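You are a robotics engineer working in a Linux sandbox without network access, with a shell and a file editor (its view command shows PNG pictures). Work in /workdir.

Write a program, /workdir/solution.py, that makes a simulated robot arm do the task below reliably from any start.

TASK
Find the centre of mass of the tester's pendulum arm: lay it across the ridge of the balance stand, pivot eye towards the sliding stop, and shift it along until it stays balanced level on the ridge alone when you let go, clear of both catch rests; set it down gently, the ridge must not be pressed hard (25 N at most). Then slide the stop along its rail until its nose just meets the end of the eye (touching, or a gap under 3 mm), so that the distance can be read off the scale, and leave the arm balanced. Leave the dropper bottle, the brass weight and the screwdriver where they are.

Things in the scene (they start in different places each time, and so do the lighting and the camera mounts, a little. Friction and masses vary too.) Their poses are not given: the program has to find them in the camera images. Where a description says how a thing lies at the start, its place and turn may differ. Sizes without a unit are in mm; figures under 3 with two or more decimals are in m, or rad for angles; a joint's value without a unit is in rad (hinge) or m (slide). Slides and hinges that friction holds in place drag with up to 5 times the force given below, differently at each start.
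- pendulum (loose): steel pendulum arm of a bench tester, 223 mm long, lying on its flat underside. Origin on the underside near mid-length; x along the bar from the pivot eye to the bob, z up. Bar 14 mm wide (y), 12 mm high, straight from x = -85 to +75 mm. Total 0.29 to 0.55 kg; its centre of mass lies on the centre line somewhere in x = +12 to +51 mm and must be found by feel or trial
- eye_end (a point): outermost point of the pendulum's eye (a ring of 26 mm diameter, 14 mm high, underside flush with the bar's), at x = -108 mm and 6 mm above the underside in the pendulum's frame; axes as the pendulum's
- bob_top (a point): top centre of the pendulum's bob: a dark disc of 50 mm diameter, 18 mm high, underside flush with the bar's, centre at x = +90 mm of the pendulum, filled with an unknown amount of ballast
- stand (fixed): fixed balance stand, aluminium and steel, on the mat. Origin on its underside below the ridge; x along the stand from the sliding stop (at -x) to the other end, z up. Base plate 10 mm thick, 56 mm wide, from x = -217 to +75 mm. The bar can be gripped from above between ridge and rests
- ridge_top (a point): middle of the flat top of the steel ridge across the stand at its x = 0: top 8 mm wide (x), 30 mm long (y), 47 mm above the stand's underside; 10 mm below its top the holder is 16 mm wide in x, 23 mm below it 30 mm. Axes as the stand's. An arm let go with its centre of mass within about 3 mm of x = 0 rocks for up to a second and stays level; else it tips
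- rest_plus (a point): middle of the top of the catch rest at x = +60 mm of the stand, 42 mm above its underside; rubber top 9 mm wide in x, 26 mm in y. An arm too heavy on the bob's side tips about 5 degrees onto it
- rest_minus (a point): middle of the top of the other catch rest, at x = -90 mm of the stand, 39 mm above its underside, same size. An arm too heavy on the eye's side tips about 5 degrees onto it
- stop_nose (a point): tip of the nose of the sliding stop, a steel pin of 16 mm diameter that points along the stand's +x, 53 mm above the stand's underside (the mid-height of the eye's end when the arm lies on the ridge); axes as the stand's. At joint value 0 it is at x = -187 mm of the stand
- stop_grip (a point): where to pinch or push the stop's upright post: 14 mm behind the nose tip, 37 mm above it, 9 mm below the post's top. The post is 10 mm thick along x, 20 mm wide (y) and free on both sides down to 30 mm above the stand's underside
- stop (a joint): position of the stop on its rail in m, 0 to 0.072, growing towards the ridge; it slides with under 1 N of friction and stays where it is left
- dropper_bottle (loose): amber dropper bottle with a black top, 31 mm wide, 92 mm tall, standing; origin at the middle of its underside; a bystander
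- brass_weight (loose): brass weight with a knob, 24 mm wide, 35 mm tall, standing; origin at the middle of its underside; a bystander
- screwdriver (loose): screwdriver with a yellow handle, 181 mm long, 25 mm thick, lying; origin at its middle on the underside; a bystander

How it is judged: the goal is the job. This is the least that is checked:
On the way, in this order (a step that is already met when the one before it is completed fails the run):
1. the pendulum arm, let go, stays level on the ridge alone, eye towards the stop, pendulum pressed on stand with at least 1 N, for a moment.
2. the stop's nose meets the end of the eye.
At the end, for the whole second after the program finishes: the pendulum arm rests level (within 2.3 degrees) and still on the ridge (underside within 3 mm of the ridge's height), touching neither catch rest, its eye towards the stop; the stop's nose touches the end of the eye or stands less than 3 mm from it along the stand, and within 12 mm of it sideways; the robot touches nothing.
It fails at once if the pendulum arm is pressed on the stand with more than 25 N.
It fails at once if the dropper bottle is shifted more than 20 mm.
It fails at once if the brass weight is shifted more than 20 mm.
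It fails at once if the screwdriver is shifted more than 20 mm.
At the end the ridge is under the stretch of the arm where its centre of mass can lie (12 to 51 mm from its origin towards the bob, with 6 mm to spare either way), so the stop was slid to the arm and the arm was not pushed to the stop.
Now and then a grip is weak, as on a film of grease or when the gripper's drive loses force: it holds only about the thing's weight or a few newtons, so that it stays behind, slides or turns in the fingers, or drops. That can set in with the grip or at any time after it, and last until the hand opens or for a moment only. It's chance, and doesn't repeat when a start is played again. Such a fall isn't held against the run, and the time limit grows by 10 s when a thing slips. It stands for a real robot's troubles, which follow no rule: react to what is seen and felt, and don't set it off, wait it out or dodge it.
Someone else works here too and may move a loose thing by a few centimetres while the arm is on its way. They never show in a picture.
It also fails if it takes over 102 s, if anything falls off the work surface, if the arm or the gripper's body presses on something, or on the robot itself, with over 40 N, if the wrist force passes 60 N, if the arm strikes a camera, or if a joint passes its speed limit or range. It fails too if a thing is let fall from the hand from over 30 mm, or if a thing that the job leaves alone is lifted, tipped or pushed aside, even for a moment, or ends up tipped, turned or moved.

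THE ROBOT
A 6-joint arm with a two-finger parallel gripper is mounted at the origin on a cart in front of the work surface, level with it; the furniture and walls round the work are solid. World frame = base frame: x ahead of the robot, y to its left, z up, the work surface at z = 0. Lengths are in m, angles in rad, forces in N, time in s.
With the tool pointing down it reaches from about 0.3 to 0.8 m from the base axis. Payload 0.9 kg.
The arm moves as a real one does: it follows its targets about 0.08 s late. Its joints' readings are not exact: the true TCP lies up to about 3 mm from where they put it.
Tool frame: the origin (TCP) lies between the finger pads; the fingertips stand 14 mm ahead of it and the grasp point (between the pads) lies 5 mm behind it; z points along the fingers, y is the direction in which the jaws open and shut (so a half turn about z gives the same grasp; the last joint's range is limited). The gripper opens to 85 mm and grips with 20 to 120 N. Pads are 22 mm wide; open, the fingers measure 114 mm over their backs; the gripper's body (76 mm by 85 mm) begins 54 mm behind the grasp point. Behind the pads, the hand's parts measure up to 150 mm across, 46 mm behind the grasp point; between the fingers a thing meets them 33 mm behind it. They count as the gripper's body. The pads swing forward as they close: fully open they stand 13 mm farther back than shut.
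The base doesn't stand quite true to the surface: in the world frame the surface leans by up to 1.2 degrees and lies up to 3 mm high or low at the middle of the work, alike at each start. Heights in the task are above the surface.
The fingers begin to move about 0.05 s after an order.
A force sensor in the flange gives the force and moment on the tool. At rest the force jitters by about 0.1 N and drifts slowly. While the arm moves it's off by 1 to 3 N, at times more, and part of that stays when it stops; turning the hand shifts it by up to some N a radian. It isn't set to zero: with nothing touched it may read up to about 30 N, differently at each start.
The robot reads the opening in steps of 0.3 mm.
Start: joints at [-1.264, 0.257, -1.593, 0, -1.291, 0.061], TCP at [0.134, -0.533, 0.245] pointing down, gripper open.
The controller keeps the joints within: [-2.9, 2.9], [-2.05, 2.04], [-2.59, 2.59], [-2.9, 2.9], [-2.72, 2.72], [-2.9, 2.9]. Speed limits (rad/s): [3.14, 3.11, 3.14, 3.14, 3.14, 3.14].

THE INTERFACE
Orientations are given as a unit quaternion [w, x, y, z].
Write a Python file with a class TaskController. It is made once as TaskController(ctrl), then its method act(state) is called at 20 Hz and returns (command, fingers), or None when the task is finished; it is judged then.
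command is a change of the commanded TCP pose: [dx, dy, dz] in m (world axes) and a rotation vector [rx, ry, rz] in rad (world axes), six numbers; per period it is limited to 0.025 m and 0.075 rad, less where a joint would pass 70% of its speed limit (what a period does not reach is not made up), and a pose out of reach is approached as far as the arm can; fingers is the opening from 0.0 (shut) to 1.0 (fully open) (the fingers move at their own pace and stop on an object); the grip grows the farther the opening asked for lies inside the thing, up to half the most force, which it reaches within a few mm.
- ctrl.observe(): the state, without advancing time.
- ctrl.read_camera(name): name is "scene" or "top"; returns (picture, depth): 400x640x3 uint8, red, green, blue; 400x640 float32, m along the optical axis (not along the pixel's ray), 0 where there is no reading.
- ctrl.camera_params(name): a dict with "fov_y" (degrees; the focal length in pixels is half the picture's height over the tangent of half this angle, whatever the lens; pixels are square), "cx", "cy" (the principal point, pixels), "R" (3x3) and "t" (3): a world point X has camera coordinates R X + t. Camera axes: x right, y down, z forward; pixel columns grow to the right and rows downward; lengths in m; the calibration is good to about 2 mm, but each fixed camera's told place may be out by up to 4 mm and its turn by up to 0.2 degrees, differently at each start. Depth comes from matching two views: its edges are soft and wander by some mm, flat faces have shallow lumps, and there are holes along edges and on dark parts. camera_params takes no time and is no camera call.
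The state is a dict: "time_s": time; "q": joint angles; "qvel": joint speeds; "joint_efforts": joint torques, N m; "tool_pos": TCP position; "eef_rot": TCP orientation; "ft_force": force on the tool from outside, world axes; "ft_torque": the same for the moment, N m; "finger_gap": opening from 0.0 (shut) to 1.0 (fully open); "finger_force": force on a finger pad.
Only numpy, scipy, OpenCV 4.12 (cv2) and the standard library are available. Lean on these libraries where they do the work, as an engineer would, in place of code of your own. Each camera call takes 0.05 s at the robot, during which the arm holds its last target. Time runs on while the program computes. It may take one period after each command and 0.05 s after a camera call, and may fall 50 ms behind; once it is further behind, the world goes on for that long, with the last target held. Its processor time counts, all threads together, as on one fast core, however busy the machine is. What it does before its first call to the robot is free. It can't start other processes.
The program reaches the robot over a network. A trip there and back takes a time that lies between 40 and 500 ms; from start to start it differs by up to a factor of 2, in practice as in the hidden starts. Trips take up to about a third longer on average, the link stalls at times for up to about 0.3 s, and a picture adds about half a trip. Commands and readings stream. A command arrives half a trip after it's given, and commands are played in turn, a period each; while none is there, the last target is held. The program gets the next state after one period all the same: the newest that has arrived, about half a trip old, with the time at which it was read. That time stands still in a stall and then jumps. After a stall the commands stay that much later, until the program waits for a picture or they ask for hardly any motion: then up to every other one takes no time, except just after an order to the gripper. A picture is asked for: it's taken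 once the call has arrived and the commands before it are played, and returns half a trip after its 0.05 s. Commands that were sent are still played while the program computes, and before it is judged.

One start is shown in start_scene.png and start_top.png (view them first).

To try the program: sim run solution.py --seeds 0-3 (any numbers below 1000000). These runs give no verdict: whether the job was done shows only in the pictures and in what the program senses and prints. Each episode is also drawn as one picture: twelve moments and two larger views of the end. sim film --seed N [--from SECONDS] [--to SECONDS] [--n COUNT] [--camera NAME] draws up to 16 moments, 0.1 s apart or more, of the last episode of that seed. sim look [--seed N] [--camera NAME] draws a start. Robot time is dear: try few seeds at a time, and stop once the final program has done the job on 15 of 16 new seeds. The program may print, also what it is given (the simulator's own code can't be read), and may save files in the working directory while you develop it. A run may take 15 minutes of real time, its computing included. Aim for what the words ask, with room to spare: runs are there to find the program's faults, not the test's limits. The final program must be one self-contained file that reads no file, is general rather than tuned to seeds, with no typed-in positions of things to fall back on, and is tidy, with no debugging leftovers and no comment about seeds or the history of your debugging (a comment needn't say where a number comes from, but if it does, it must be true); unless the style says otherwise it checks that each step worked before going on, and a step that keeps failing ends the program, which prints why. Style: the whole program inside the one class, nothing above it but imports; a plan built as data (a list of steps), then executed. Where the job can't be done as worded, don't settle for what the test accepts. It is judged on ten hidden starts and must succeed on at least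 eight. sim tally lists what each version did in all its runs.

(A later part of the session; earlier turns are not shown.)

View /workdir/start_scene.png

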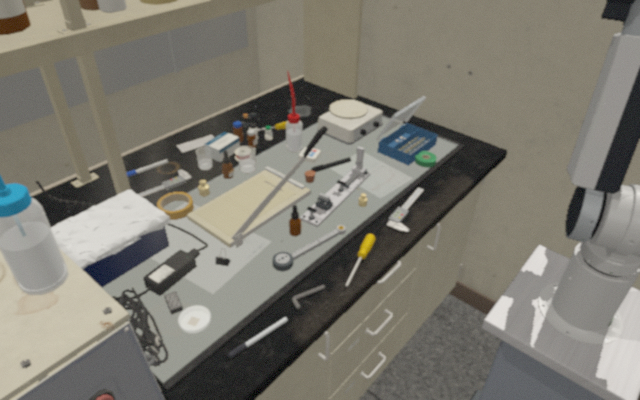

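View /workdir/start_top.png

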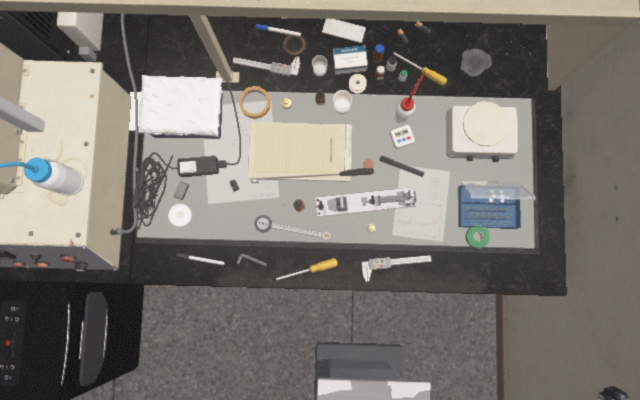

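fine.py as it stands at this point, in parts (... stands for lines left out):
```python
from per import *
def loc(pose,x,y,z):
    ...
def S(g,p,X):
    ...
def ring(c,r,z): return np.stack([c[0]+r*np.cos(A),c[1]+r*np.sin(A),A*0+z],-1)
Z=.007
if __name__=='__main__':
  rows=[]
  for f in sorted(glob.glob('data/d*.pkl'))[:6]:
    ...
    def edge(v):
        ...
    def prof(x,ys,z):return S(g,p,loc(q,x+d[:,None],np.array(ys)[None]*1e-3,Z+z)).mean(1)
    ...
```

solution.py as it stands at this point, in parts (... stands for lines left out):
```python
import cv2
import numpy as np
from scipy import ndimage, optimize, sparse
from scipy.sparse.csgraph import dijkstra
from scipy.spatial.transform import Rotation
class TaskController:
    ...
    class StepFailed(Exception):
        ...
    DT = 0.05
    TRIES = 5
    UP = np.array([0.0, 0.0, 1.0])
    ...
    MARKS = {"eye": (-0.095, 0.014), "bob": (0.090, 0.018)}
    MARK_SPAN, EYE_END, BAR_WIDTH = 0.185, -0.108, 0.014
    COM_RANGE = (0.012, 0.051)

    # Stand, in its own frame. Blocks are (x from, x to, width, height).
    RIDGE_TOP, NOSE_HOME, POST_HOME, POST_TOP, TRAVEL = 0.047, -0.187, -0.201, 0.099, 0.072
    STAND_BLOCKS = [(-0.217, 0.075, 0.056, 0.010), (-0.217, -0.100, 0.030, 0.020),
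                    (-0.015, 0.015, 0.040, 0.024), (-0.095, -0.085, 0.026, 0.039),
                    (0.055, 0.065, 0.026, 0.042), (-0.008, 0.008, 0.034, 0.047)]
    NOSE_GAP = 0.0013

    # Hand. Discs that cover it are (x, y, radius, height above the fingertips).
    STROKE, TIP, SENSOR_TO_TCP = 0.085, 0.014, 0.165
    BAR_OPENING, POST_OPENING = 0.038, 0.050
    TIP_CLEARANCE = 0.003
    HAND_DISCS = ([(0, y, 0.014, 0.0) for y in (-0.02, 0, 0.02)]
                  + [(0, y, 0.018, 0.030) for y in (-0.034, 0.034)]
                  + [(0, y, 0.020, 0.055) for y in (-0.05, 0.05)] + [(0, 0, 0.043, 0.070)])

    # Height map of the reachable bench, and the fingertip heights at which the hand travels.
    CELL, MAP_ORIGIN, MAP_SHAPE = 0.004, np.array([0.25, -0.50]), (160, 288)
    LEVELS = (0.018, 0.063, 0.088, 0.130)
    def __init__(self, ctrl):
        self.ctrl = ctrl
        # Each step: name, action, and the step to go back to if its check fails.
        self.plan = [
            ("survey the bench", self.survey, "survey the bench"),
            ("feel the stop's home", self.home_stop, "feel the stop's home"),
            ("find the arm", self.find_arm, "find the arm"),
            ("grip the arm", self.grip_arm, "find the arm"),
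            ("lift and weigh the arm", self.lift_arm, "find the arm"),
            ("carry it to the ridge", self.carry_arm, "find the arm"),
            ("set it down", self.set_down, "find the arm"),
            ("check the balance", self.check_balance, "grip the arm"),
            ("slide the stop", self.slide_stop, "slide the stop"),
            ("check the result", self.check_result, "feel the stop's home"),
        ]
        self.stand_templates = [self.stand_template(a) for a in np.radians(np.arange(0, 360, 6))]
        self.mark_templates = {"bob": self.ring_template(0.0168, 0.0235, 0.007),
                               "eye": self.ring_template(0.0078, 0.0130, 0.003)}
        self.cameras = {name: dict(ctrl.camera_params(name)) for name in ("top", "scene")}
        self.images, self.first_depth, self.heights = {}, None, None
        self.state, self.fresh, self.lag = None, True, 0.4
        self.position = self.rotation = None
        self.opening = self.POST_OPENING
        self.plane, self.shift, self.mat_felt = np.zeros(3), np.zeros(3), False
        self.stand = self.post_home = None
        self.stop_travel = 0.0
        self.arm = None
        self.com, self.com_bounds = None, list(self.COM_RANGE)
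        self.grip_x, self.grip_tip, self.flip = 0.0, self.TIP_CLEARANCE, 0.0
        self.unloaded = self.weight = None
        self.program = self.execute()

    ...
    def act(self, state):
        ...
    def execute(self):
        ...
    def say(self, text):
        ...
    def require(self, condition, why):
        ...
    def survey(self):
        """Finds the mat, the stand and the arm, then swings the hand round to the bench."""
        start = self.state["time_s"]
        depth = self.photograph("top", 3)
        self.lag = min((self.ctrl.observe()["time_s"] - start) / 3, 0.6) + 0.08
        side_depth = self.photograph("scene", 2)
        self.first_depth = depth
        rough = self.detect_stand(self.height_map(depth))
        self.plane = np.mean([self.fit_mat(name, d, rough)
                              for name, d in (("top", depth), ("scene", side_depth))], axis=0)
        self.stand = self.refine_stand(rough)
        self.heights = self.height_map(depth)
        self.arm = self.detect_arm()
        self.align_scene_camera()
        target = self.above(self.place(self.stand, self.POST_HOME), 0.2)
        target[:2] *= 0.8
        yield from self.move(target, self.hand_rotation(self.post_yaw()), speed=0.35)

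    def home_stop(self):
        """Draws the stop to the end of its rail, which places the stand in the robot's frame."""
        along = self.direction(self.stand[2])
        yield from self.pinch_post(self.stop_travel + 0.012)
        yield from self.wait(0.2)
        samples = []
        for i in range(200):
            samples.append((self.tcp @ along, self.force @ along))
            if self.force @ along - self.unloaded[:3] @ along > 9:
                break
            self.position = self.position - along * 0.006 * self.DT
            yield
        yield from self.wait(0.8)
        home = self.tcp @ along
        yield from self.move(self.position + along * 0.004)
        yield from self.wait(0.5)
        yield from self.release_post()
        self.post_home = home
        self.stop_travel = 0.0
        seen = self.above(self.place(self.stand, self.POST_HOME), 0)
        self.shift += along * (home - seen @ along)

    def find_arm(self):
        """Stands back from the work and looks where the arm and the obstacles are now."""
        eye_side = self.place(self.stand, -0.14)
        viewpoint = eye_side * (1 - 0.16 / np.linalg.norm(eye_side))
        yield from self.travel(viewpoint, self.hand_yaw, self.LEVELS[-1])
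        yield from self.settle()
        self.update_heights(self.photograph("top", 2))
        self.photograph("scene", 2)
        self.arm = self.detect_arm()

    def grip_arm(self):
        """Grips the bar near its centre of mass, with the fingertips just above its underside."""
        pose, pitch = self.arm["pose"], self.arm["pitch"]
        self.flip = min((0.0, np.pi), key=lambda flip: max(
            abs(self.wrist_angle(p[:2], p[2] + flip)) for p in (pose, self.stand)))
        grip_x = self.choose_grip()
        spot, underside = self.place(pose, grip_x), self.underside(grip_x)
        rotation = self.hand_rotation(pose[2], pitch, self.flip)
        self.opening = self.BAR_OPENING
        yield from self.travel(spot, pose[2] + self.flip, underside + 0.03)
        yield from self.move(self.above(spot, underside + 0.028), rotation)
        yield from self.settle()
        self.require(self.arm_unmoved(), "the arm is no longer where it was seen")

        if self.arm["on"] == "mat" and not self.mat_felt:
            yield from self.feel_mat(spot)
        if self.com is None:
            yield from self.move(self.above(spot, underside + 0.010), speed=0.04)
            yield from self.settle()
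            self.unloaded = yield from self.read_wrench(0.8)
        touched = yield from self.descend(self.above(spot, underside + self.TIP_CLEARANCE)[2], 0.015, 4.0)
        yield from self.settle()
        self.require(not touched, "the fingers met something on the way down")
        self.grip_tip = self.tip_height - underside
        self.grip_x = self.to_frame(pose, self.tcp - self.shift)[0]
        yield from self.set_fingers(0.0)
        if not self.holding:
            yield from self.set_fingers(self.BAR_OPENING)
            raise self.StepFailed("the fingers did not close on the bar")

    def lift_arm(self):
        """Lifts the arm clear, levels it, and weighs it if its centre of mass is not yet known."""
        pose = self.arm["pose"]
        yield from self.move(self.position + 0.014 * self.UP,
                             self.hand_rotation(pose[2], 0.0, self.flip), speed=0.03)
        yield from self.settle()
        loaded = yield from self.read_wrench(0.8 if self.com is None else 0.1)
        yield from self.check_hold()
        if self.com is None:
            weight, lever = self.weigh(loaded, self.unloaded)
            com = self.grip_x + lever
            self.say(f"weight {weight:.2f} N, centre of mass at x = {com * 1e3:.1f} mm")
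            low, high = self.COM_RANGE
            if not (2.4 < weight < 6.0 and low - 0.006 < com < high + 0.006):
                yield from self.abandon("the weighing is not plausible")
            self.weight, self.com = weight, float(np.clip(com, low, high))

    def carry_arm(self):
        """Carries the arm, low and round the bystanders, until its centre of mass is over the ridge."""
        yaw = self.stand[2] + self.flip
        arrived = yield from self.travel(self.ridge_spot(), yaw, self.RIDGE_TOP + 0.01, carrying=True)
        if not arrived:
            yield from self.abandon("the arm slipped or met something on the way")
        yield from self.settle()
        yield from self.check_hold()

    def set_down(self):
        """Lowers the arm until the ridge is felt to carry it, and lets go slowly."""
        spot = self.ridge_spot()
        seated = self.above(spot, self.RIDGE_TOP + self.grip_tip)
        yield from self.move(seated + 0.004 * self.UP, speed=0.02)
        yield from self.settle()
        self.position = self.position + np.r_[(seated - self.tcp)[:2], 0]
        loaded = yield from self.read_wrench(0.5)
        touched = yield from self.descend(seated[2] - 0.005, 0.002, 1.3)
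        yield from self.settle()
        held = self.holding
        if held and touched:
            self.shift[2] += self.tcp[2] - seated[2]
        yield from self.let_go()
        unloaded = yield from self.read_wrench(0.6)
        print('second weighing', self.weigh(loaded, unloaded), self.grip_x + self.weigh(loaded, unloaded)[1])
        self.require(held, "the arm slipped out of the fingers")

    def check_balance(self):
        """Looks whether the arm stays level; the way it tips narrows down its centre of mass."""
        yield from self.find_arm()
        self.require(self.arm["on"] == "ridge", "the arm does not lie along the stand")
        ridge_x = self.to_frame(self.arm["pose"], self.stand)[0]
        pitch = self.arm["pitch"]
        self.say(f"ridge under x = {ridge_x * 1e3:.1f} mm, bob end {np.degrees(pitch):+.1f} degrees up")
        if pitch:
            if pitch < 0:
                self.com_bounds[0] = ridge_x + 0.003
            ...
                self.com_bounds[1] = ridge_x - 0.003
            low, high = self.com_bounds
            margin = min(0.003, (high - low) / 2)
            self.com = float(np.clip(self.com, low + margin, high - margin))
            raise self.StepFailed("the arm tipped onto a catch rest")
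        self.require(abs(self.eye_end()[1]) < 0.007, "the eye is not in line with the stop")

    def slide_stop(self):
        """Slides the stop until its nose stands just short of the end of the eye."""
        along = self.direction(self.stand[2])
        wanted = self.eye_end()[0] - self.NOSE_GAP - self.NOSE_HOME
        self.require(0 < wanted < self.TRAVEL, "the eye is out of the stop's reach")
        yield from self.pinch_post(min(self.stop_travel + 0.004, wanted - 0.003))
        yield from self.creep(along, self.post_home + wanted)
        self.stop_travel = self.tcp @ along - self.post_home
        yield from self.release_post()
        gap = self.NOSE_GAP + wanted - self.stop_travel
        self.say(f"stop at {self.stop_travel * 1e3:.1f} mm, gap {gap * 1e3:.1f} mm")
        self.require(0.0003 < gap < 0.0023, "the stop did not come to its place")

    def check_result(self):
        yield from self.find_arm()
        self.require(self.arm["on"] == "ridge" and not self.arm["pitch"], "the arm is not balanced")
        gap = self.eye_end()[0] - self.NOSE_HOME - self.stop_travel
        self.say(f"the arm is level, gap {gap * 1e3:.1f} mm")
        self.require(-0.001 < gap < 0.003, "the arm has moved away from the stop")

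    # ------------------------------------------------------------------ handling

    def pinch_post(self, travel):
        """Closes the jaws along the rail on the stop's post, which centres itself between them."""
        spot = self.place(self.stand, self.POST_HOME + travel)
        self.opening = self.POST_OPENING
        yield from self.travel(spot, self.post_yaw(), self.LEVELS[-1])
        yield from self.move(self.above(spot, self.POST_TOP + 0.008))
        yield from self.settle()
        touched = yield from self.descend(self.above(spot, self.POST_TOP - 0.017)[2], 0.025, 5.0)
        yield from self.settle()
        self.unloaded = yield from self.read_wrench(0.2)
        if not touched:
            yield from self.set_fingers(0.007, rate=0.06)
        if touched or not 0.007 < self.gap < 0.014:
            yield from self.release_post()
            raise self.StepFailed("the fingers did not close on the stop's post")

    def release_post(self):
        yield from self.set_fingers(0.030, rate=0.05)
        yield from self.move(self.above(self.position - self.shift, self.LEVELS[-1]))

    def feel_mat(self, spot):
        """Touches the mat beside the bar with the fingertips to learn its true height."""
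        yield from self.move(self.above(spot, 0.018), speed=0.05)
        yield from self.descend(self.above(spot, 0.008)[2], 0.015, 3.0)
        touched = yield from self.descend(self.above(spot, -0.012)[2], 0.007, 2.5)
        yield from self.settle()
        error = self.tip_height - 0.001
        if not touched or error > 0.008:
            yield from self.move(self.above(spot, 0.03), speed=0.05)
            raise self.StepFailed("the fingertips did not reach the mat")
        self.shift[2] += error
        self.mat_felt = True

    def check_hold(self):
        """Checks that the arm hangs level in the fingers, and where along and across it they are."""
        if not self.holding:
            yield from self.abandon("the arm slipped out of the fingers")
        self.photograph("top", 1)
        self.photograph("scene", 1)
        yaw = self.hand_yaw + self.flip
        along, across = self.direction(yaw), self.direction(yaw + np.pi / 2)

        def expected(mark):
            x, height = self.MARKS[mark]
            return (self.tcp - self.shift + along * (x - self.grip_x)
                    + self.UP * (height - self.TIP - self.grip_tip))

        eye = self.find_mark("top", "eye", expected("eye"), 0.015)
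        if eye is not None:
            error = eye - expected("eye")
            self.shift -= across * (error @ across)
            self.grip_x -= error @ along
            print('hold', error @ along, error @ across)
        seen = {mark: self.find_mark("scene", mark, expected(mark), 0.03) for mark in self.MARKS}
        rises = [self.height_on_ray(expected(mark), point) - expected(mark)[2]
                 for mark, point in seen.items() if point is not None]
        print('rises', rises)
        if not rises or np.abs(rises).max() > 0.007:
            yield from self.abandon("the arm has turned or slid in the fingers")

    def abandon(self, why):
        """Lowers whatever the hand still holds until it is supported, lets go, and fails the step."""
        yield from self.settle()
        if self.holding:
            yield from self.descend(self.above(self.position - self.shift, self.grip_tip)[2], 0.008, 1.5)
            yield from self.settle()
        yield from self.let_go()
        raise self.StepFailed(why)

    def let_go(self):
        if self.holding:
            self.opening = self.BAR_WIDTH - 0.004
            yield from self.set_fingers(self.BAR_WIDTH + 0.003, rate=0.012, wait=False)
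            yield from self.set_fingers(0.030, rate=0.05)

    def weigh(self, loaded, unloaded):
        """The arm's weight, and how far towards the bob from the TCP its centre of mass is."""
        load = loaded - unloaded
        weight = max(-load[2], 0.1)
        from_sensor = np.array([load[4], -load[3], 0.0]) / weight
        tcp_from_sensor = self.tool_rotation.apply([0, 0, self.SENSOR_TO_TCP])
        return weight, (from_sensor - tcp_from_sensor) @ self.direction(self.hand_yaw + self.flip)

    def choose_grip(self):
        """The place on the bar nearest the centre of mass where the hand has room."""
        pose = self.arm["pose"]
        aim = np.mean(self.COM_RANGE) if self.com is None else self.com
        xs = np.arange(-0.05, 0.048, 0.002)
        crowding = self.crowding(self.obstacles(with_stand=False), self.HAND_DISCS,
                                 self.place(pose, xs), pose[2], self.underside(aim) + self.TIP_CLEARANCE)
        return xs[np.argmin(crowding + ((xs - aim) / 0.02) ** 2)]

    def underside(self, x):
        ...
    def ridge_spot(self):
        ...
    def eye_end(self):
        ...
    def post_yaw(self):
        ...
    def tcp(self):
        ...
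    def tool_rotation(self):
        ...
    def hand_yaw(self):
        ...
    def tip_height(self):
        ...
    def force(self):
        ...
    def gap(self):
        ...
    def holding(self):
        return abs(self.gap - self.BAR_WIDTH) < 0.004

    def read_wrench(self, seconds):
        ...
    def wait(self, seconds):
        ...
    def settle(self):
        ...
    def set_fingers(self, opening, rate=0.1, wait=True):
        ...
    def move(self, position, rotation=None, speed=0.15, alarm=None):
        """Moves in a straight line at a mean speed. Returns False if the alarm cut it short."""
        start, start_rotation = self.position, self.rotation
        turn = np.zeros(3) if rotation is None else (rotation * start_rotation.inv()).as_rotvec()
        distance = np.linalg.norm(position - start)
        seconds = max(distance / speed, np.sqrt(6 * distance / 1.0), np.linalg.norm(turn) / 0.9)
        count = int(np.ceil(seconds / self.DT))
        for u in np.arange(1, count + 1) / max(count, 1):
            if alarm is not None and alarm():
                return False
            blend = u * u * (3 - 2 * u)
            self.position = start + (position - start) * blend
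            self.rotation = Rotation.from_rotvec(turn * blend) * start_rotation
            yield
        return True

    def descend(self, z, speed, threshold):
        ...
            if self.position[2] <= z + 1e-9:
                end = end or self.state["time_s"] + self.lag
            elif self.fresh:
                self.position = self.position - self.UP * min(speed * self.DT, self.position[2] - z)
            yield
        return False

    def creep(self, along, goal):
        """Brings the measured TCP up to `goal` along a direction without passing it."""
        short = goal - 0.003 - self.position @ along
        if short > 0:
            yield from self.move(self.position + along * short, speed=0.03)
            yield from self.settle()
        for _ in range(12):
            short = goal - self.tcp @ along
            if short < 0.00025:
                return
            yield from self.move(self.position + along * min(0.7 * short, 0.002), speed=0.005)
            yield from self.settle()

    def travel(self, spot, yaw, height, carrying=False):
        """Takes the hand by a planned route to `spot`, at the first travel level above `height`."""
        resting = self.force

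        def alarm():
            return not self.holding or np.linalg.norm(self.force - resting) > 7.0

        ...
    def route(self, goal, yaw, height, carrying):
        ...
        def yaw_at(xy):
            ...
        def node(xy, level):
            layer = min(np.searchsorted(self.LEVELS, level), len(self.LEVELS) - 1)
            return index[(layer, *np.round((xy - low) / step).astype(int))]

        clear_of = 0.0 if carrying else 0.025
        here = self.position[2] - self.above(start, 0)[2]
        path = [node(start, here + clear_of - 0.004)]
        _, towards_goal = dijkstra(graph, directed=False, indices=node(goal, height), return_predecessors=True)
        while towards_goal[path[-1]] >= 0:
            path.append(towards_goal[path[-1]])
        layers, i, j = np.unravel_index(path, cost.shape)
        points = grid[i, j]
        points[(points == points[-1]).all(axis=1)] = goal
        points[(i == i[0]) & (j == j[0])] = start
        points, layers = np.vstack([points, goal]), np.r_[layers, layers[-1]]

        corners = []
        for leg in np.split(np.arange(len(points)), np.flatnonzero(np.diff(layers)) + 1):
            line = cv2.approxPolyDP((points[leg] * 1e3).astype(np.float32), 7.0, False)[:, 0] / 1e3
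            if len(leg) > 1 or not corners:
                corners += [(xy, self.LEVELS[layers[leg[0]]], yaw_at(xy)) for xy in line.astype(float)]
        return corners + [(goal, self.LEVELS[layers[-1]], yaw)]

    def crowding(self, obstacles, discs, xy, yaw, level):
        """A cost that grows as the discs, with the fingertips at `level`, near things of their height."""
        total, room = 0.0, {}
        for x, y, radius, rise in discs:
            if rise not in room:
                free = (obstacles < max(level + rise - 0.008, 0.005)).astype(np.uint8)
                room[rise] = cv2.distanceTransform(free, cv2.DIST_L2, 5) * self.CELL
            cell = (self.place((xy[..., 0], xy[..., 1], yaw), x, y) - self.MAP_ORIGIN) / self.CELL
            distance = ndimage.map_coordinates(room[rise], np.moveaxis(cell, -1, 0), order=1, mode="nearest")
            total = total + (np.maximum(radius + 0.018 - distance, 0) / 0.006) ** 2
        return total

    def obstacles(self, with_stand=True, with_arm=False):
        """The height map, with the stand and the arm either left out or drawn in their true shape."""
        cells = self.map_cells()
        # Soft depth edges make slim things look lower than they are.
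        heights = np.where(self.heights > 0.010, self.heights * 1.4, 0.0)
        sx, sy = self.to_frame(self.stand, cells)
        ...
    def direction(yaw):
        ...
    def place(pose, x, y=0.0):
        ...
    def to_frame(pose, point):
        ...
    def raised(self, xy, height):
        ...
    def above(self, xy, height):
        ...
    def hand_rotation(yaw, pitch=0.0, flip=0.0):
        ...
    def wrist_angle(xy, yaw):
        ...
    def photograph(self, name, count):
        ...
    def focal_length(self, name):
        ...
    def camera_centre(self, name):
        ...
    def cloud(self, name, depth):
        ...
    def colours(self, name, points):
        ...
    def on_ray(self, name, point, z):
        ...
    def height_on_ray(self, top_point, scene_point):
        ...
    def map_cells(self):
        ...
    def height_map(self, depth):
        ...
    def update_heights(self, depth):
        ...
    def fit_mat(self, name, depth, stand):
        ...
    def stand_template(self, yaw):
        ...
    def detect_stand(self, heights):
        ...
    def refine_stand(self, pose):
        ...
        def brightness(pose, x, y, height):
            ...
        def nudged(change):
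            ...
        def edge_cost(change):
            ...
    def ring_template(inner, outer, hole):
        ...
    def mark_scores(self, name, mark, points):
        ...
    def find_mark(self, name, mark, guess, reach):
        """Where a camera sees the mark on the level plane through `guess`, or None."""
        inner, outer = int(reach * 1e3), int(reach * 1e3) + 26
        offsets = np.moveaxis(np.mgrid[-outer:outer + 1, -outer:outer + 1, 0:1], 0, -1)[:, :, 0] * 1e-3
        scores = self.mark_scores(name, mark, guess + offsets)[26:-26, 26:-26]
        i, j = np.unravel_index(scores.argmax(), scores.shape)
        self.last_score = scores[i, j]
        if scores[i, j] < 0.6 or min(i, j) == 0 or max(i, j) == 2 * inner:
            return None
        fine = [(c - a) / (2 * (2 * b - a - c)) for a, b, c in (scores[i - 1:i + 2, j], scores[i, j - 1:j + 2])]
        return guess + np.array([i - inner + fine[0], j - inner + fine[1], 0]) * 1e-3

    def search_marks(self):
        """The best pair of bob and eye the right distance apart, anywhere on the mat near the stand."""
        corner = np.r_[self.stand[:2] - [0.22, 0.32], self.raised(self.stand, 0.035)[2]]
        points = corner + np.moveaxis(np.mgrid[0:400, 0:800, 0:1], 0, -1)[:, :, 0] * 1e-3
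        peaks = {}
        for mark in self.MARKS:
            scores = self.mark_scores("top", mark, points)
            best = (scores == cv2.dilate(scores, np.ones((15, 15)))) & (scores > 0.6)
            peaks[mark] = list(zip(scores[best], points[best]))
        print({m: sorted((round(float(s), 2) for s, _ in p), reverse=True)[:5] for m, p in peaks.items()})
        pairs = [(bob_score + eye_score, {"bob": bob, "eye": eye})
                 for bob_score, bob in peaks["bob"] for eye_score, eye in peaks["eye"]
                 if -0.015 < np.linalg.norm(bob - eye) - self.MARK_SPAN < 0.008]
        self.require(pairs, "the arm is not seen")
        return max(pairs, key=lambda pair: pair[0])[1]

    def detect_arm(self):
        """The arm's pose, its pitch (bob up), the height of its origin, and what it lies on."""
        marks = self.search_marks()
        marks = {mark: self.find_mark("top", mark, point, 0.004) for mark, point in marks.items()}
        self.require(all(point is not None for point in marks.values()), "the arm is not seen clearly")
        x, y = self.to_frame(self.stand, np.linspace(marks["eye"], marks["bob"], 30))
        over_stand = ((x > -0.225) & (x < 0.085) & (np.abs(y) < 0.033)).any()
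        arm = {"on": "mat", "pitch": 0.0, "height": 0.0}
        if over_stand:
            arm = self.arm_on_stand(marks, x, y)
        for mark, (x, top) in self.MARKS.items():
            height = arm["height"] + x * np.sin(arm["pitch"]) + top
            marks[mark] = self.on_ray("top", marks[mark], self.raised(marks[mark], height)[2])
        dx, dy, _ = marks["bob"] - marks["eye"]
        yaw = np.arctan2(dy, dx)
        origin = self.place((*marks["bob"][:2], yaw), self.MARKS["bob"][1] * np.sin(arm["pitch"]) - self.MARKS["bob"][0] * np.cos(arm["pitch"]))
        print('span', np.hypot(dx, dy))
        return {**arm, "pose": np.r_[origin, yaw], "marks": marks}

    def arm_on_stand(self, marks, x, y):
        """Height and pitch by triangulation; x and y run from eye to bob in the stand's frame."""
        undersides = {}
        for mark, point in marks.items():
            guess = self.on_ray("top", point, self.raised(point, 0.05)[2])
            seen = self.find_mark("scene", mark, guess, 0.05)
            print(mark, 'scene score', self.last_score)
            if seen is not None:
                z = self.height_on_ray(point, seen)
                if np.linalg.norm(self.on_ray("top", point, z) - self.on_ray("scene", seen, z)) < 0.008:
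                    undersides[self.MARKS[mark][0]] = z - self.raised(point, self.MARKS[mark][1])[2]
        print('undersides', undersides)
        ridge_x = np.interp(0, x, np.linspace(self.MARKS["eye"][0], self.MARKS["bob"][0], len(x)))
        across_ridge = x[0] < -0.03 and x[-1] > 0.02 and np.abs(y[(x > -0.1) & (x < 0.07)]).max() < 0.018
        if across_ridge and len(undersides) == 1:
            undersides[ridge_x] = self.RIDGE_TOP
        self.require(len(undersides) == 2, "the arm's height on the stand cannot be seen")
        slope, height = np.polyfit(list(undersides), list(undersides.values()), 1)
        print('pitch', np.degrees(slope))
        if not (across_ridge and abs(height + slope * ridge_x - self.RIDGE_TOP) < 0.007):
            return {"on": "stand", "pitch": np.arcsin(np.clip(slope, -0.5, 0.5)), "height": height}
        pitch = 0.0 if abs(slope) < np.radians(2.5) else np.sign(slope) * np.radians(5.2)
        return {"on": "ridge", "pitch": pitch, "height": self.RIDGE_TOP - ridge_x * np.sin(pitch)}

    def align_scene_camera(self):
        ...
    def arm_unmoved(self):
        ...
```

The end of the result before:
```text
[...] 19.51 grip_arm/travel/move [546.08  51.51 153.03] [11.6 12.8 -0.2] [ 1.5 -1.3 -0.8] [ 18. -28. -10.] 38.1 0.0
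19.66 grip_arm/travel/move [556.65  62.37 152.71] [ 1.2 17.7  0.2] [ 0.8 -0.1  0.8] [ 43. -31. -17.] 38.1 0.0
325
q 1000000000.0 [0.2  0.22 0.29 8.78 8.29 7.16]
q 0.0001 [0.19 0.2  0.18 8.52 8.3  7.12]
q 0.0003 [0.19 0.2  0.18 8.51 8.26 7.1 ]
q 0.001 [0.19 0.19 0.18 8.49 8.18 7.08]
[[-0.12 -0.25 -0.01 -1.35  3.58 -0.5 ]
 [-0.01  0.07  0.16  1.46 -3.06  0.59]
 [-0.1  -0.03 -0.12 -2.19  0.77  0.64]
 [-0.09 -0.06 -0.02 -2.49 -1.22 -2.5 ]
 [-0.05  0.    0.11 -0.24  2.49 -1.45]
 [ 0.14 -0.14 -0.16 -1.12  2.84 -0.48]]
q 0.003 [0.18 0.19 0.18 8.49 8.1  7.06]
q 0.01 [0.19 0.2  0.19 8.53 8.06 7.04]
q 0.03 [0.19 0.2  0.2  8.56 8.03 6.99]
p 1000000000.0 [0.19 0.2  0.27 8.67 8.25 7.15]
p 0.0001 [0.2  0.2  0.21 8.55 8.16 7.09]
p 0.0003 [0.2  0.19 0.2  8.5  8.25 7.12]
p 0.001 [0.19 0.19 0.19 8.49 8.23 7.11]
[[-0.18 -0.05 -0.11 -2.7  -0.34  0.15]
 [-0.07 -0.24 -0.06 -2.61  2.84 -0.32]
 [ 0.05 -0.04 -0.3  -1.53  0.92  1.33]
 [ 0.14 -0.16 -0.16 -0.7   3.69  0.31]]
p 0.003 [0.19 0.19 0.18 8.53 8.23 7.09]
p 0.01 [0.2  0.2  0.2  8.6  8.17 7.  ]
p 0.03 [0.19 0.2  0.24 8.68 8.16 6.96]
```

```bash
cd /workdir; cat > ed.py <<'E'
import re
s=open('solution.py').read()
def fn(name,new):
    global s
    m=re.search(r'    def %s\(.*?(?=\n\n    (?:def |@|# ---)|\Z)'%name,s,re.S); assert m,name
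    s=s[:m.start()]+new.strip('\n')+s[m.end():]
def rep(a,b):
    global s
    assert s.count(a)==1,(a,s.count(a)); s=s.replace(a,b)
def save(): open('solution.py','w').write(s)
E
cat > e1.py <<'E'
from ed import *
rep('''        target = self.above(self.place(self.stand, self.POST_HOME), 0.2)
        target[:2] *= 0.8
        yield from self.move(target, self.hand_rotation(self.post_yaw()), speed=0.35)''',
'''        before_stop = self.above(0.85 * self.place(self.stand, self.POST_HOME), self.LEVELS[-1])
        yield from self.move(before_stop, self.hand_rotation(self.post_yaw()), speed=0.4)''')
rep('''("feel the stop's home", self.home_stop, "feel the stop's home"),''','''("draw the stop back", self.draw_stop_back, "draw the stop back"),''')
rep('''self.check_result, "feel the stop's home")''','''self.check_result, "draw the stop back")''')
fn('home_stop','''
    def draw_stop_back(self):
        """Draws the stop to the end of its rail, which places the stand in the robot's frame."""
        along = self.direction(self.stand[2])
        # The first pinch is well forward, so that it cannot jam the post against the rail's end.
        first = self.post_home is None
        resting = yield from self.pinch_post(0.012 if first else max(self.stop_travel - 0.002, 0.004))
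        if not first:
            yield from self.move(self.position - along * max(self.stop_travel - 0.008, 0), speed=0.04)
        start, push = self.position, 0.0
        while push < 8.0 and (start - self.position) @ along < 0.032:
            if self.fresh:
                self.position = self.position - along * self.probing_speed * self.DT
            yield
            push = (self.force - resting) @ along
        home = self.tcp @ along + push / self.POST_STIFFNESS
        yield from self.release_post(along, 0.001)
        self.require(push >= 8.0, "the end of the rail was not felt")
        self.post_home, self.stop_travel = home, 0.0
        self.shift += along * (home - self.above(self.place(self.stand, self.POST_HOME), 0) @ along)
''')
fn('find_arm','''
    def find_arm(self):
        """Stands back from the arm and looks where it and the obstacles are now."""
        pose = self.arm["pose"]
        ends = self.place(pose, np.array([self.EYE_END, self.MARKS["bob"][0]]))
        # On the robot's side of the arm's right-hand end, the robot hides it from neither camera.
        viewpoint = ends[np.argmin(ends[:, 1])]
        viewpoint = viewpoint * max(1 - 0.15 / np.linalg.norm(viewpoint), 0.36 / np.linalg.norm(viewpoint))
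        if self.arm_lost:
            viewpoint = 0.42 * self.direction(np.arctan2(viewpoint[1], viewpoint[0]) - 0.5)[:2]
        next_yaw = self.post_yaw() if self.arm["on"] == "ridge" else pose[2] + self.choose_flip()
        yield from self.travel(viewpoint, next_yaw, self.LEVELS[-1])
        yield from self.wait(0.1)
        self.update_heights(self.photograph("top", 2))
        self.photograph("scene", 1)
        self.arm_lost = True
        self.arm, self.arm_lost = self.detect_arm(), False
''')
fn('grip_arm','''
    def grip_arm(self):
        """Grips the bar near its centre of mass, with the fingertips just above its underside."""
        pose, pitch = self.arm["pose"], self.arm["pitch"]
        self.flip = self.choose_flip()
        grip_x = self.choose_grip()
        spot, underside = self.place(pose, grip_x), self.underside(grip_x)
        self.opening = self.BAR_OPENING
        yield from self.travel(spot, pose[2] + self.flip, underside + 0.03)
        yield from self.move(self.above(spot, underside + 0.024), self.hand_rotation(pose[2], pitch, self.flip))
        yield from self.wait(0.1)
        seen_twice = self.doubted is not None and np.abs(pose - self.doubted).max() < 0.004
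        if not (seen_twice or self.arm_unmoved()):
            self.doubted = pose
            raise self.StepFailed("the arm is no longer where it was seen")
        yield

        if self.arm["on"] == "mat" and not self.mat_felt:
            yield from self.feel_mat(spot)
            yield from self.move(self.above(spot, 0.010), speed=0.04)
        if self.com is None:
            yield from self.settle()
            self.unloaded = yield from self.read_wrench(0.9)
        touched = yield from self.descend(self.above(spot, underside + self.TIP_CLEARANCE)[2],
                                          1.5 * self.probing_speed, 4.0)
        self.require(not touched, "the fingers met something on the way down")
        # A full grip also thrusts the bar down, so on the stand the fingers first hold it lightly.
        yield from self.set_fingers(0.0 if self.arm["on"] == "mat" else self.BAR_WIDTH - self.LIGHT_SQUEEZE)
        self.grip_tip = self.tip_height - underside
        self.grip_x = self.to_frame(pose, self.tcp - self.shift)[0]
        if not (self.holding and self.gap < self.BAR_WIDTH + 0.002):
            yield from self.set_fingers(self.BAR_OPENING)
            raise self.StepFailed("the fingers did not close on the bar")
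''')
fn('lift_arm','''
    def lift_arm(self):
        """Lifts the arm clear, levels it, and weighs it if its centre of mass is not yet known."""
        level = self.hand_rotation(self.arm["pose"][2], 0.0, self.flip)
        yield from self.move(self.position + 0.014 * self.UP, level, speed=0.03)
        self.opening = 0.0
        yield from self.settle()
        if self.com is not None:
            yield from self.check_hold()
            return
        weight, lever = self.weigh((yield from self.read_wrench(0.9)), self.unloaded)
        yield from self.check_hold(tolerance=0.0)
        com = self.grip_x + lever
        self.say(f"weight {weight:.2f} N, centre of mass at x = {com * 1e3:.1f} mm")
        low, high = self.COM_RANGE
        if not (2.3 < weight < 6.0 and low - 0.008 < com < high + 0.008):
            yield from self.abandon("the weighing is not plausible")
        self.com = com
''')
fn('carry_arm','''
    def carry_arm(self):
        """Carries the arm, low and round the bystanders, until its centre of mass is over the ridge."""
        resting = self.force

        def trouble():
            return not self.holding or np.linalg.norm(self.force - resting) > 8.0

        way_back = []
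        for xy, level, yaw in self.route(self.ridge_spot(), self.stand[2] + self.flip, self.RIDGE_TOP + 0.01, True):
            way_back.append((self.position, self.rotation))
            if not (yield from self.move(self.above(xy, level), self.hand_rotation(yaw), 0.13, trouble)):
                while way_back and self.holding:
                    yield from self.move(*way_back.pop(), 0.13, lambda: not self.holding)
                yield from self.abandon("the arm slipped or met something on the way")
        yield from self.settle()
        yield from self.check_hold()
''')
fn('set_down','''
    def set_down(self):
        """Lowers the arm until the ridge is felt to carry it, and lets go slowly."""
        seated = self.above(self.ridge_spot(), self.RIDGE_TOP + self.grip_tip)
        yield from self.move(np.r_[seated[:2], self.position[2]], speed=0.03)
        early = yield from self.descend(seated[2] + 0.003, self.probing_speed, 3.5)
        if early:
            yield from self.move(self.position + 0.007 * self.UP, speed=0.03)
            yield from self.settle()
        loaded = yield from self.read_wrench(0.6)
        touched = yield from self.descend(seated[2] - 0.005, 0.3 * self.probing_speed, 2.0)
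        yield from self.wait(self.lag / 2)
        held, height_error = self.holding, self.tcp[2] - seated[2]
        if held and touched and abs(height_error) < 0.004 and not self.ridge_felt:
            self.shift[2] += height_error
            self.ridge_felt = True
        print('height error', height_error, early, touched)
        yield from self.let_go("ridge")
        weight, lever = self.weigh(loaded, (yield from self.read_wrench(0.6)))
        print('second weighing', weight, self.grip_x + lever)
        if held and touched and not early and weight > 2.3:
            self.com = (self.com + self.grip_x + lever) / 2
''')
fn('slide_stop','''
    def slide_stop(self):
        """Slides the stop until its nose stands just short of the end of the eye."""
        along = self.direction(self.stand[2])
        wanted = self.eye_end()[0] - self.NOSE_GAP - self.NOSE_HOME
        self.require(0 < wanted < self.TRAVEL, "the eye is out of the stop's reach")
        yield from self.pinch_post(min(self.stop_travel + 0.004, wanted - 0.004))
        yield from self.creep(along, self.post_home + wanted)
        self.stop_travel = self.tcp @ along - self.post_home
        held = abs(self.gap - self.POST_WIDTH) < 0.002
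        yield from self.release_post(along, 0.0)
        gap = self.NOSE_GAP + wanted - self.stop_travel
        self.say(f"stop at {self.stop_travel * 1e3:.1f} mm, gap {gap * 1e3:.1f} mm")
        self.require(held and abs(gap - self.NOSE_GAP) < 0.001, "the stop did not come to its place")
''')
fn('pinch_post','''
    def pinch_post(self, travel):
        """Closes the jaws along the rail on the stop's post. Returns the force read before touching."""
        spot = self.place(self.stand, self.POST_HOME + travel)
        self.opening = self.POST_OPENING
        yield from self.travel(spot, self.post_yaw(), self.LEVELS[-1])
        yield from self.move(self.above(spot, self.POST_TOP + 0.008))
        yield from self.wait(self.lag)
        touched = yield from self.descend(self.above(spot, self.POST_TOP - 0.016)[2], 2.5 * self.probing_speed, 5.0)
        resting = (yield from self.read_wrench(0.15))[:3]
        if not touched:
            yield from self.set_fingers(self.POST_WIDTH - self.LIGHT_SQUEEZE, rate=0.08)
        if touched or not (abs(self.gap - self.POST_WIDTH) < 0.002 and self.state["finger_force"] > 1.0):
            yield from self.release_post(self.UP, 0.0)
            raise self.StepFailed("the fingers did not close on the stop's post")
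        return resting
''')
fn('release_post','''
    def release_post(self, along, lead):
        """Takes the strain off the post, so that it stays put, opens the jaws and rises clear."""
        self.position = self.position + along * ((self.tcp - self.position) @ along + lead)
        yield from self.wait(0.25)
        self.opening = 0.035
        yield from self.wait(0.3)
        yield from self.move(self.above(self.position - self.shift, self.LEVELS[-1]))
''')
fn('feel_mat','''
    def feel_mat(self, spot):
        """Touches the mat beside the bar with the fingertips to learn its true height."""
        touched = yield from self.descend(self.above(spot, -0.014)[2], self.probing_speed, 3.5,
                                          hurry_to=self.above(spot, 0.008)[2])
        # The open pads stand a little farther back than the shut ones.
        error = self.tip_height + 0.0012
        if not touched or error > 0.008:
            yield from self.move(self.above(spot, 0.03), speed=0.05)
            raise self.StepFailed("the fingertips did not reach the mat")
        self.shift[2] += error
        self.mat_felt = True
''')
rep('def check_hold(self):','def check_hold(self, tolerance=0.0025):')
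rep('''            self.grip_x -= error @ along
''','''            if abs(error @ along) > tolerance:
                self.grip_x -= error @ along
''')
rep('if not rises or np.abs(rises).max() > 0.007:','if rises and np.abs(rises).max() > 0.007:')
fn('abandon','''
    def abandon(self, why):
        """Lowers whatever the hand still holds until it is supported, lets go, and fails the step."""
        yield from self.settle()
        if self.holding:
            floor = self.above(self.position - self.shift, self.TIP_CLEARANCE)[2]
            yield from self.descend(floor, 0.7 * self.probing_speed, 2.5)
        yield from self.let_go("mat")
        raise self.StepFailed(why)
''')
fn('let_go','''
    def let_go(self, onto):
        """Opens the fingers slowly and notes where the arm should now lie."""
        yaw = self.hand_yaw + self.flip
        origin = self.place((*(self.position - self.shift)[:2], yaw), -self.grip_x)
        self.arm = {"on": onto, "pose": np.r_[origin, yaw], "pitch": 0.0,
                    "height": self.tip_height - self.grip_tip if self.holding else self.underside(0)}
        if self.holding:
            self.opening = self.BAR_WIDTH - 0.004
            yield from self.set_fingers(self.BAR_WIDTH + 0.002, rate=0.012, wait=False)
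            yield from self.set_fingers(0.030, rate=0.06)
''')
rep('''    def choose_grip(self):''','''    def choose_flip(self):
        """Which of the two equal grips keeps the last joint farther from its limits."""
        return min((0.0, np.pi), key=lambda flip: max(
            abs(self.wrist_angle(pose[:2], pose[2] + flip)) for pose in (self.arm["pose"], self.stand)))

    def choose_grip(self):''')
rep('''        return abs(self.gap - self.BAR_WIDTH) < 0.004
''','''        return self.gap > self.BAR_WIDTH - 0.004 and self.state["finger_force"] > 0.3

    @property
    def probing_speed(self):
        """A speed at which the target runs on by only 3 mm before a touch is known and acted on."""
        return 0.003 / self.lag
''')
fn('descend','''
    def descend(self, z, speed, threshold, hurry_to=np.inf):
        """Lowers the TCP to z, pausing while the link stalls. Returns True if it was pushed back."""
        baseline = (yield from self.read_wrench(0.1))[2]
        end = None
        while end is None or self.state["time_s"] < end:
            if self.force[2] - baseline > threshold:
                return True
            if self.position[2] <= z + 1e-9:
                end = end or self.state["time_s"] + self.lag + 0.1
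            elif self.fresh:
                step = speed * self.DT * (2 if self.position[2] > hurry_to else 1)
                self.position = self.position - self.UP * min(step, self.position[2] - z)
            yield
        return False
''')
fn('creep','''
    def creep(self, along, goal):
        """Brings the measured TCP up to `goal` along a direction without passing it."""
        short = goal - 0.002 - self.position @ along
        if short > 0:
            yield from self.move(self.position + along * short, speed=0.04)
            yield from self.settle()
        for _ in range(10):
            short = goal - self.tcp @ along
            print('short', round(short * 1e3, 2))
            if short < 0.0003:
                return
            yield from self.move(self.position + along * min(0.85 * short, 0.003), speed=0.008)
            yield from self.settle()
''')
fn('travel','''
    def travel(self, spot, yaw, height):
        """Takes the empty hand by a planned route to `spot`, at the first travel level above `height`."""
        for xy, level, hand_yaw in self.route(spot, yaw, height, False):
            yield from self.move(self.above(xy, level), self.hand_rotation(hand_yaw), 0.25)
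''')
rep("np.sqrt(6 * distance / 1.0), np.linalg.norm(turn) / 0.9)","np.sqrt(6 * distance / 1.3), np.linalg.norm(turn) / 0.95)")
import ed
a=ed.s.index("        layers, i, j = np.unravel_index(path");b=ed.s.index("    def crowding")
ed.s=ed.s[:a]+'''        layers, i, j = np.unravel_index(path, cost.shape)
        points = grid[i, j]
        points[(i == i[0]) & (j == j[0])] = start
        points[(i == i[-1]) & (j == j[-1])] = goal

        def straight_cost(layer, p, q):
            cells = (np.linspace(p, q, 2 + int(np.linalg.norm(q - p) / 0.004)) - low) / step
            return ndimage.map_coordinates(cost[layer], cells.T, order=1).mean() * np.linalg.norm(q - p)

        corners = []
        for leg in np.split(np.arange(len(points)), np.flatnonzero(np.diff(layers)) + 1):
            layer, line = layers[leg[0]], points[leg]
            spent = np.cumsum([0] + [straight_cost(layer, p, q) for p, q in zip(line, line[1:])])
            kept = [0]
            while kept[-1] < len(line) - 1:
                k = kept[-1]
                kept.append(next(n for n in range(len(line) - 1, k, -1)
                                 if straight_cost(layer, line[k], line[n]) < spent[n] - spent[k] + 0.03))
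            if len(line) > 1 or leg[-1] == len(points) - 1:
                corners += [(xy, self.LEVELS[layer], yaw_at(xy)) for xy in line[kept]]
        if np.abs(corners[0][0] - start).max() > 1e-9:
            corners.insert(0, (start, corners[0][1], start_yaw))
        return corners[:-1] + [(goal, corners[-1][1], yaw)] if len(corners) == 1 else corners

'''+ed.s[b:]
rep('''        if np.abs(corners[0][0] - start).max() > 1e-9:
            corners.insert(0, (start, corners[0][1], start_yaw))
        return corners[:-1] + [(goal, corners[-1][1], yaw)] if len(corners) == 1 else corners
''','''        return corners + [(goal, corners[-1][1], yaw)]
''')
rep("        points[(i == i[0]) & (j == j[0])] = start\n        points[(i == i[-1]) & (j == j[-1])] = goal\n","        points[(i == i[-1]) & (j == j[-1])] = goal\n        points[(i == i[0]) & (j == j[0])] = start\n")
rep("    NOSE_GAP = 0.0013\n","    POST_WIDTH, NOSE_GAP = 0.010, 0.0013\n")
rep("    TIP_CLEARANCE = 0.003\n","    TIP_CLEARANCE, LIGHT_SQUEEZE = 0.003, 0.0013\n    POST_STIFFNESS = 50e3  # N/m, of the pinched post against the rail's end\n")
rep("self.plane, self.shift, self.mat_felt = np.zeros(3), np.zeros(3), False","self.plane, self.shift = np.zeros(3), np.zeros(3)\n        self.mat_felt = self.ridge_felt = False")
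rep("        self.arm = None\n","        self.arm, self.arm_lost, self.doubted = None, False, None\n")
rep("self.unloaded = self.weight = None","self.unloaded = None")
rep("if scores[i, j] < 0.6 or","if scores[i, j] < 0.72 or")
rep("        self.last_score = scores[i, j]\n","        self.last_score = scores[i, j]; print(f'[{name} {mark} {scores[i, j]:.2f}]', end=' ')\n")
rep("            print(mark, 'scene score', self.last_score)\n","")
rep("        print({m: sorted((round(float(s), 2) for s, _ in p), reverse=True)[:5] for m, p in peaks.items()})\n","")
rep("        print('span', np.hypot(dx, dy))\n","")
save()
E
python3 e1.py; cat > cal.txt <<'E'

_B2 = TaskController
class TaskController(_B2):
    def __init__(s,ctrl):
        super().__init__(ctrl); s.plan.append(('cal',s.cal,'cal'))
    def cal(s):
        e0=s.eye_end()[0]; s.NOSE_GAP=-0.0012; along=s.direction(s.stand[2])
        yield from s.pinch_post(s.stop_travel-.004)
        yield from s.creep(along,s.post_home+e0+.0015-s.NOSE_HOME)
        tr=s.tcp@along-s.post_home
        yield from s.release_post(along,0)
        yield from s.find_arm()
        e1=s.eye_end()[0]
        print('CAL pushed %.2f; model gap at contact %.2f (>0: true gap smaller than modelled)'%((e1-e0)*1e3,(e1-s.NOSE_HOME-tr)*1e3),s.arm['pitch'])
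E
cat solution.py wrap.txt cal.txt > dev.py; python3 off.py 'data/d*.pkl' | grep route; sim run dev.py --seeds 0-2
```

```text
route 0.030334611999999872 [([0.567, 0.388], 0.018), ([0.527, 0.234], 0.018), ([0.527, 0.164], 0.018), ([0.527, 0.164], 0.063), ([0.646, 0.124], 0.063), ([0.646, 0.124], 0.063)]
route 0.026557359999999974 [([0.561, 0.345], 0.018), ([0.501, 0.276], 0.018), ([0.501, 0.176], 0.018), ([0.501, 0.176], 0.063), ([0.501, 0.056], 0.063), ([0.531, 0.026], 0.063), ([0.571, 0.026], 0.063), ([0.623, 0.076], 0.063), ([0.623, 0.076], 0.063)]
route 0.025520230000000144 [([0.601, 0.33], 0.018), ([0.541, 0.257], 0.018), ([0.541, 0.207], 0.018), ([0.551, 0.177], 0.018), ([0.551, 0.177], 0.063), ([0.621, 0.107], 0.063), ([0.641, 0.107], 0.063), ([0.646, 0.107], 0.063), ([0.646, 0.107], 0.063)]
route 0.02755096999999962 [([0.584, 0.34], 0.018), ([0.554, 0.267], 0.018), ([0.554, 0.197], 0.018), ([0.554, 0.197], 0.063), ([0.599, 0.087], 0.063), ([0.599, 0.087], 0.063)]
route 0.02844303100000012 [([0.614, 0.213], 0.018), ([0.594, 0.144], 0.018), ([0.554, 0.104], 0.018), ([0.554, 0.054], 0.018), ([0.554, 0.054], 0.063), ([0.629, -0.026], 0.063), ([0.629, -0.026], 0.063)]
route 0.032689742999999716 [([0.626, 0.273], 0.018), ([0.626, 0.33], 0.018), ([0.606, 0.36], 0.018), ([0.586, 0.38], 0.018), ([0.546, 0.37], 0.018), ([0.516, 0.34], 0.018), ([0.516, 0.23], 0.018), ([0.516, 0.23], 0.063), ([0.516, 0.17], 0.063), ([0.586, 0.04], 0.063), ([0.586, 0.04], 0.063)]
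seed 0: ran (57.98 s, 1.04 s of it while the program computed)
  peaks (forces smoothed over 0.04 s; joint_speed as a share of its limit): {'wrist_N': 35.38, 'joint_speed': 0.37}
  printed:
    id 1614
    stand score 0.9065012335777283
    offsets [-1.9 -2.  -1. ]
    [top bob 0.98] [top eye 0.96] [scene bob 0.93] [scene eye 0.95] align [[-8.0, -1.4, 0.0], [-8.6, -1.2, 0.0]]
       > 0.0 ['survey'] shift [0. 0. 0.]
       > 3.3 ['draw_stop_back'] shift [0. 0. 0.]
       > 9.1 ['find_arm'] shift [-0.1 -0.5  0. ]
    [top bob 0.98] [top eye 0.96]    > 11.1 ['grip_arm'] shift [-0.1 -0.5  0. ]
    [top bob 0.29] [top eye 0.97]    > 21.2 ['lift_arm'] shift [-0.1 -0.5 -1.9]
    [top eye 0.97] hold -3.633763400518664e-05 -0.0026722764091026497
    [scene eye 0.96] [scene bob 0.94] rises [np.float64(-0.0007694816641212188), np.float64(-0.0003466103743494098)]
     23.6 s  weight 5.16 N, centre of mass at x = 36.5 mm
       > 23.6 ['carry_arm'] shift [-2.8 -0.5 -1.9]
    [top eye 0.96] hold -0.0006575677159470626 0.0009087025924043987
    [scene eye 0.94] [scene bob 0.85] rises [np.float64(-0.00112040276473932), np.float64(-0.002150508269872467)]
       > 28.8 ['set_down'] shift [-1.9 -0.6 -1.9]
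    height error 0.0008017044912089211 False True
    second weighing 5.1241843253735775 0.03951358083572057
       > 35.3 ['check_balance'] shift [-1.9 -0.6 -1.1]
    [top bob 0.96] [top eye 0.96] [scene bob 0.88] [scene eye 0.91] undersides {0.09: np.float64(0.050739775927590054), -0.095: np.float64(0.03318747614959688)}
    pitch 5.436068637986058
     38.4 s  ridge under x = 48.5 mm, bob end +5.2 degrees up
     38.4 s  'check the balance' failed: the arm tipped onto a catch rest
       > 38.4 ['grip_arm'] shift [-1.9 -0.6 -1.1]
    [top bob 0.13] [top eye 0.94]    > 45.0 ['lift_arm'] shift [-1.9 -0.6 -1.1]
    [top eye 0.97] hold -0.002060262014798259 -0.0005693205705093597
    [scene eye 0.93] [scene bob 0.92] rises [np.float64(0.002947593607286969), np.float64(-0.003062043140536097)]
       > 46.3 ['carry_arm'] shift [-2.4 -0.6 -1.1]
     48.3 s  'carry it to the ridge' failed: the arm slipped out of the fingers
       > 48.3 ['find_arm'] shift [-2.4 -0.6 -1.1]
     50.6 s  'find the arm' failed: the arm is not seen
     52.8 s  'find the arm' failed: the arm is not seen
     53.8 s  'find the arm' failed: the arm is not seen
     54.8 s  'find the arm' failed: the arm is not seen
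     55.8 s  'find the arm' failed: the arm is not seen
     55.8 s  giving up: 'find the arm' failed 5 times
       > 55.8 [] shift [-2.4 -0.6 -1.1]
seed 1: ran (56.44 s, 1.07 s of it while the program computed)
  peaks (forces smoothed over 0.04 s; joint_speed as a share of its limit): {'wrist_N': 26.61, 'joint_speed': 0.36}
  printed:
    id 8153
    stand score 0.8884240984916687
    offsets [-1.9 -1.1 -2.1]
    [top bob 0.95] [top eye 0.95] [scene bob 0.88] [scene eye 0.93] align [[3.2, -2.6, 0.0], [3.5, -1.8, 0.0]]
       > 0.0 ['survey'] shift [0. 0. 0.]
       > 3.3 ['draw_stop_back'] shift [0. 0. 0.]
       > 9.9 ['find_arm'] shift [ 0.9 -6.2  0. ]
    [top bob 0.95] [top eye 0.95]    > 11.5 ['grip_arm'] shift [ 0.9 -6.2  0. ]
    [top bob 0.32] [top eye 0.95]    > 21.6 ['lift_arm'] shift [ 0.9 -6.2 -1.7]
    [top eye 0.95] hold 0.0006342756042283761 0.0015034558556475909
    [scene eye 0.96] [scene bob 0.88] rises [np.float64(-0.0013517309355495569), np.float64(0.0008079585435653847)]
     24.0 s  weight 3.03 N, centre of mass at x = 13.1 mm
       > 24.0 ['carry_arm'] shift [ 2.3 -6.6 -1.7]
    [top eye 0.94] hold 0.0002370305710604442 0.0013034019339193254
    [scene eye 0.51] [scene bob 0.58] rises []
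       > 28.7 ['set_down'] shift [ 3.6 -6.4 -1.7]
    height error 0.0005495291914995037 False True
    second weighing 3.5891573326690835 0.015464389944150543
       > 35.3 ['check_balance'] shift [ 3.6 -6.4 -1.1]
    [top bob 0.95] [top eye 0.96] [scene bob 0.82] [scene eye 0.90] undersides {0.09: np.float64(0.05342928469971769), -0.095: np.float64(0.0362581392695545)}
    pitch 5.318022500290281
     38.4 s  ridge under x = 22.9 mm, bob end +5.2 degrees up
     38.4 s  'check the balance' failed: the arm tipped onto a catch rest
       > 38.4 ['grip_arm'] shift [ 3.6 -6.4 -1.1]
    [top bob -0.01] [top eye 0.97]  45.8 s  'grip the arm' failed: the fingers did not close on the bar
       > 45.8 ['find_arm'] shift [ 3.6 -6.4 -1.1]
     48.6 s  'find the arm' failed: the arm is not seen
     50.8 s  'find the arm' failed: the arm is not seen
     52.0 s  'find the arm' failed: the arm is not seen
     53.0 s  'find the arm' failed: the arm is not seen
     54.1 s  'find the arm' failed: the arm is not seen
     54.1 s  giving up: 'find the arm' failed 5 times
       > 54.1 [] shift [ 3.6 -6.4 -1.1]
seed 2: ran (70.05 s, 0.92 s of it while the program computed)
  peaks (forces smoothed over 0.04 s; joint_speed as a share of its limit): {'wrist_N': 21.05, 'joint_speed': 0.36}; upsets: ['pendulum was moved 19 mm at 14.1 s']
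  printed:
    id 7988
    stand score 0.923234224319458
    offsets [-6.6 -6.2 -6.2]
    [top bob 0.97] [top eye 0.93] [scene bob 0.94] [scene eye 0.96] align [[-8.9, 6.5, 0.0], [-9.6, 8.6, 0.0]]
       > 0.0 ['survey'] shift [0. 0. 0.]
       > 3.4 ['draw_stop_back'] shift [0. 0. 0.]
       > 10.4 ['find_arm'] shift [-0.3 -2.1  0. ]
    [top bob 0.97] [top eye 0.93]    > 12.4 ['grip_arm'] shift [-0.3 -2.1  0. ]
    [top bob 0.14] [top eye 0.18] [scene bob 0.46] [scene eye 0.26]  15.7 s  'grip the arm' failed: the arm is no longer where it was seen
       > 15.7 ['find_arm'] shift [-0.3 -2.1  0. ]
    [top bob 0.96] [top eye 0.95]    > 18.3 ['grip_arm'] shift [-0.3 -2.1  0. ]
    [top bob 0.18] [top eye 0.90]    > 29.4 ['lift_arm'] shift [-0.3 -2.1 -4.6]
    [top eye 0.89] hold -0.00019779107924111227 -0.0030728004871931297
    [scene eye 0.96] [scene bob 0.93] rises [np.float64(-0.0021431775045036017), np.float64(0.001097919173094826)]
     31.9 s  weight 4.38 N, centre of mass at x = 36.2 mm
       > 31.9 ['carry_arm'] shift [-3.3 -1.9 -4.6]
    [top eye 0.89] hold 0.0004377958888901721 0.0006007382405217329
    [scene eye 0.95] [scene bob 0.90] rises [np.float64(-0.004621468180627725), np.float64(-0.0017216525410014422)]
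       > 36.0 ['set_down'] shift [-2.7 -2.  -4.6]
    height error 0.001113178493051356 False True
    second weighing 4.372406852533643 0.03711919209772199
       > 42.6 ['check_balance'] shift [-2.7 -2.  -3.4]
    [top bob 0.96] [top eye 0.96] [scene bob 0.91] [scene eye 0.96] undersides {0.09: np.float64(0.04651501679592652), -0.095: np.float64(0.04436794530705723)}
    pitch 0.6649628898652982
     45.1 s  ridge under x = 39.5 mm, bob end +0.0 degrees up
       > 45.1 ['slide_stop'] shift [-2.7 -2.  -3.4]
    short 5.39
    short 2.58
    short 0.38
    short 0.11
     55.2 s  stop at 38.1 mm, gap 1.4 mm
       > 55.2 ['check_result'] shift [-2.7 -2.  -3.4]
    [top bob 0.96] [top eye 0.96] [scene bob 0.92] [scene eye 0.96] undersides {0.09: np.float64(0.04661524280077875), -0.095: np.float64(0.04435978741218056)}
    pitch 0.6985301332254916
     56.4 s  the arm is level, gap 1.4 mm
       > 56.4 ['cal'] shift [-2.7 -2.  -3.4]
    short 8.02
    short 5.23
    short 2.24
    short 0.42
    short 0.2
    [top bob 0.96] [top eye 0.96] [scene bob 0.91] [scene eye 0.97] undersides {0.09: np.float64(0.046349480371507684), -0.095: np.float64(0.0445732225203212)}
    pitch 0.5501193416214175
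    CAL pushed 0.52; model gap at contact -0.78 (>0: true gap smaller than modelled) 0.0
     67.6 s  done
       > 67.6 [] shift [-2.7 -2.  -3.4]
seed 0 drawn, picture: /workdir/pics/film_11_0.png
seed 1 drawn, picture: /workdir/pics/film_11_1.png
seed 2 drawn, picture: /workdir/pics/film_11_2.png
3 run
```

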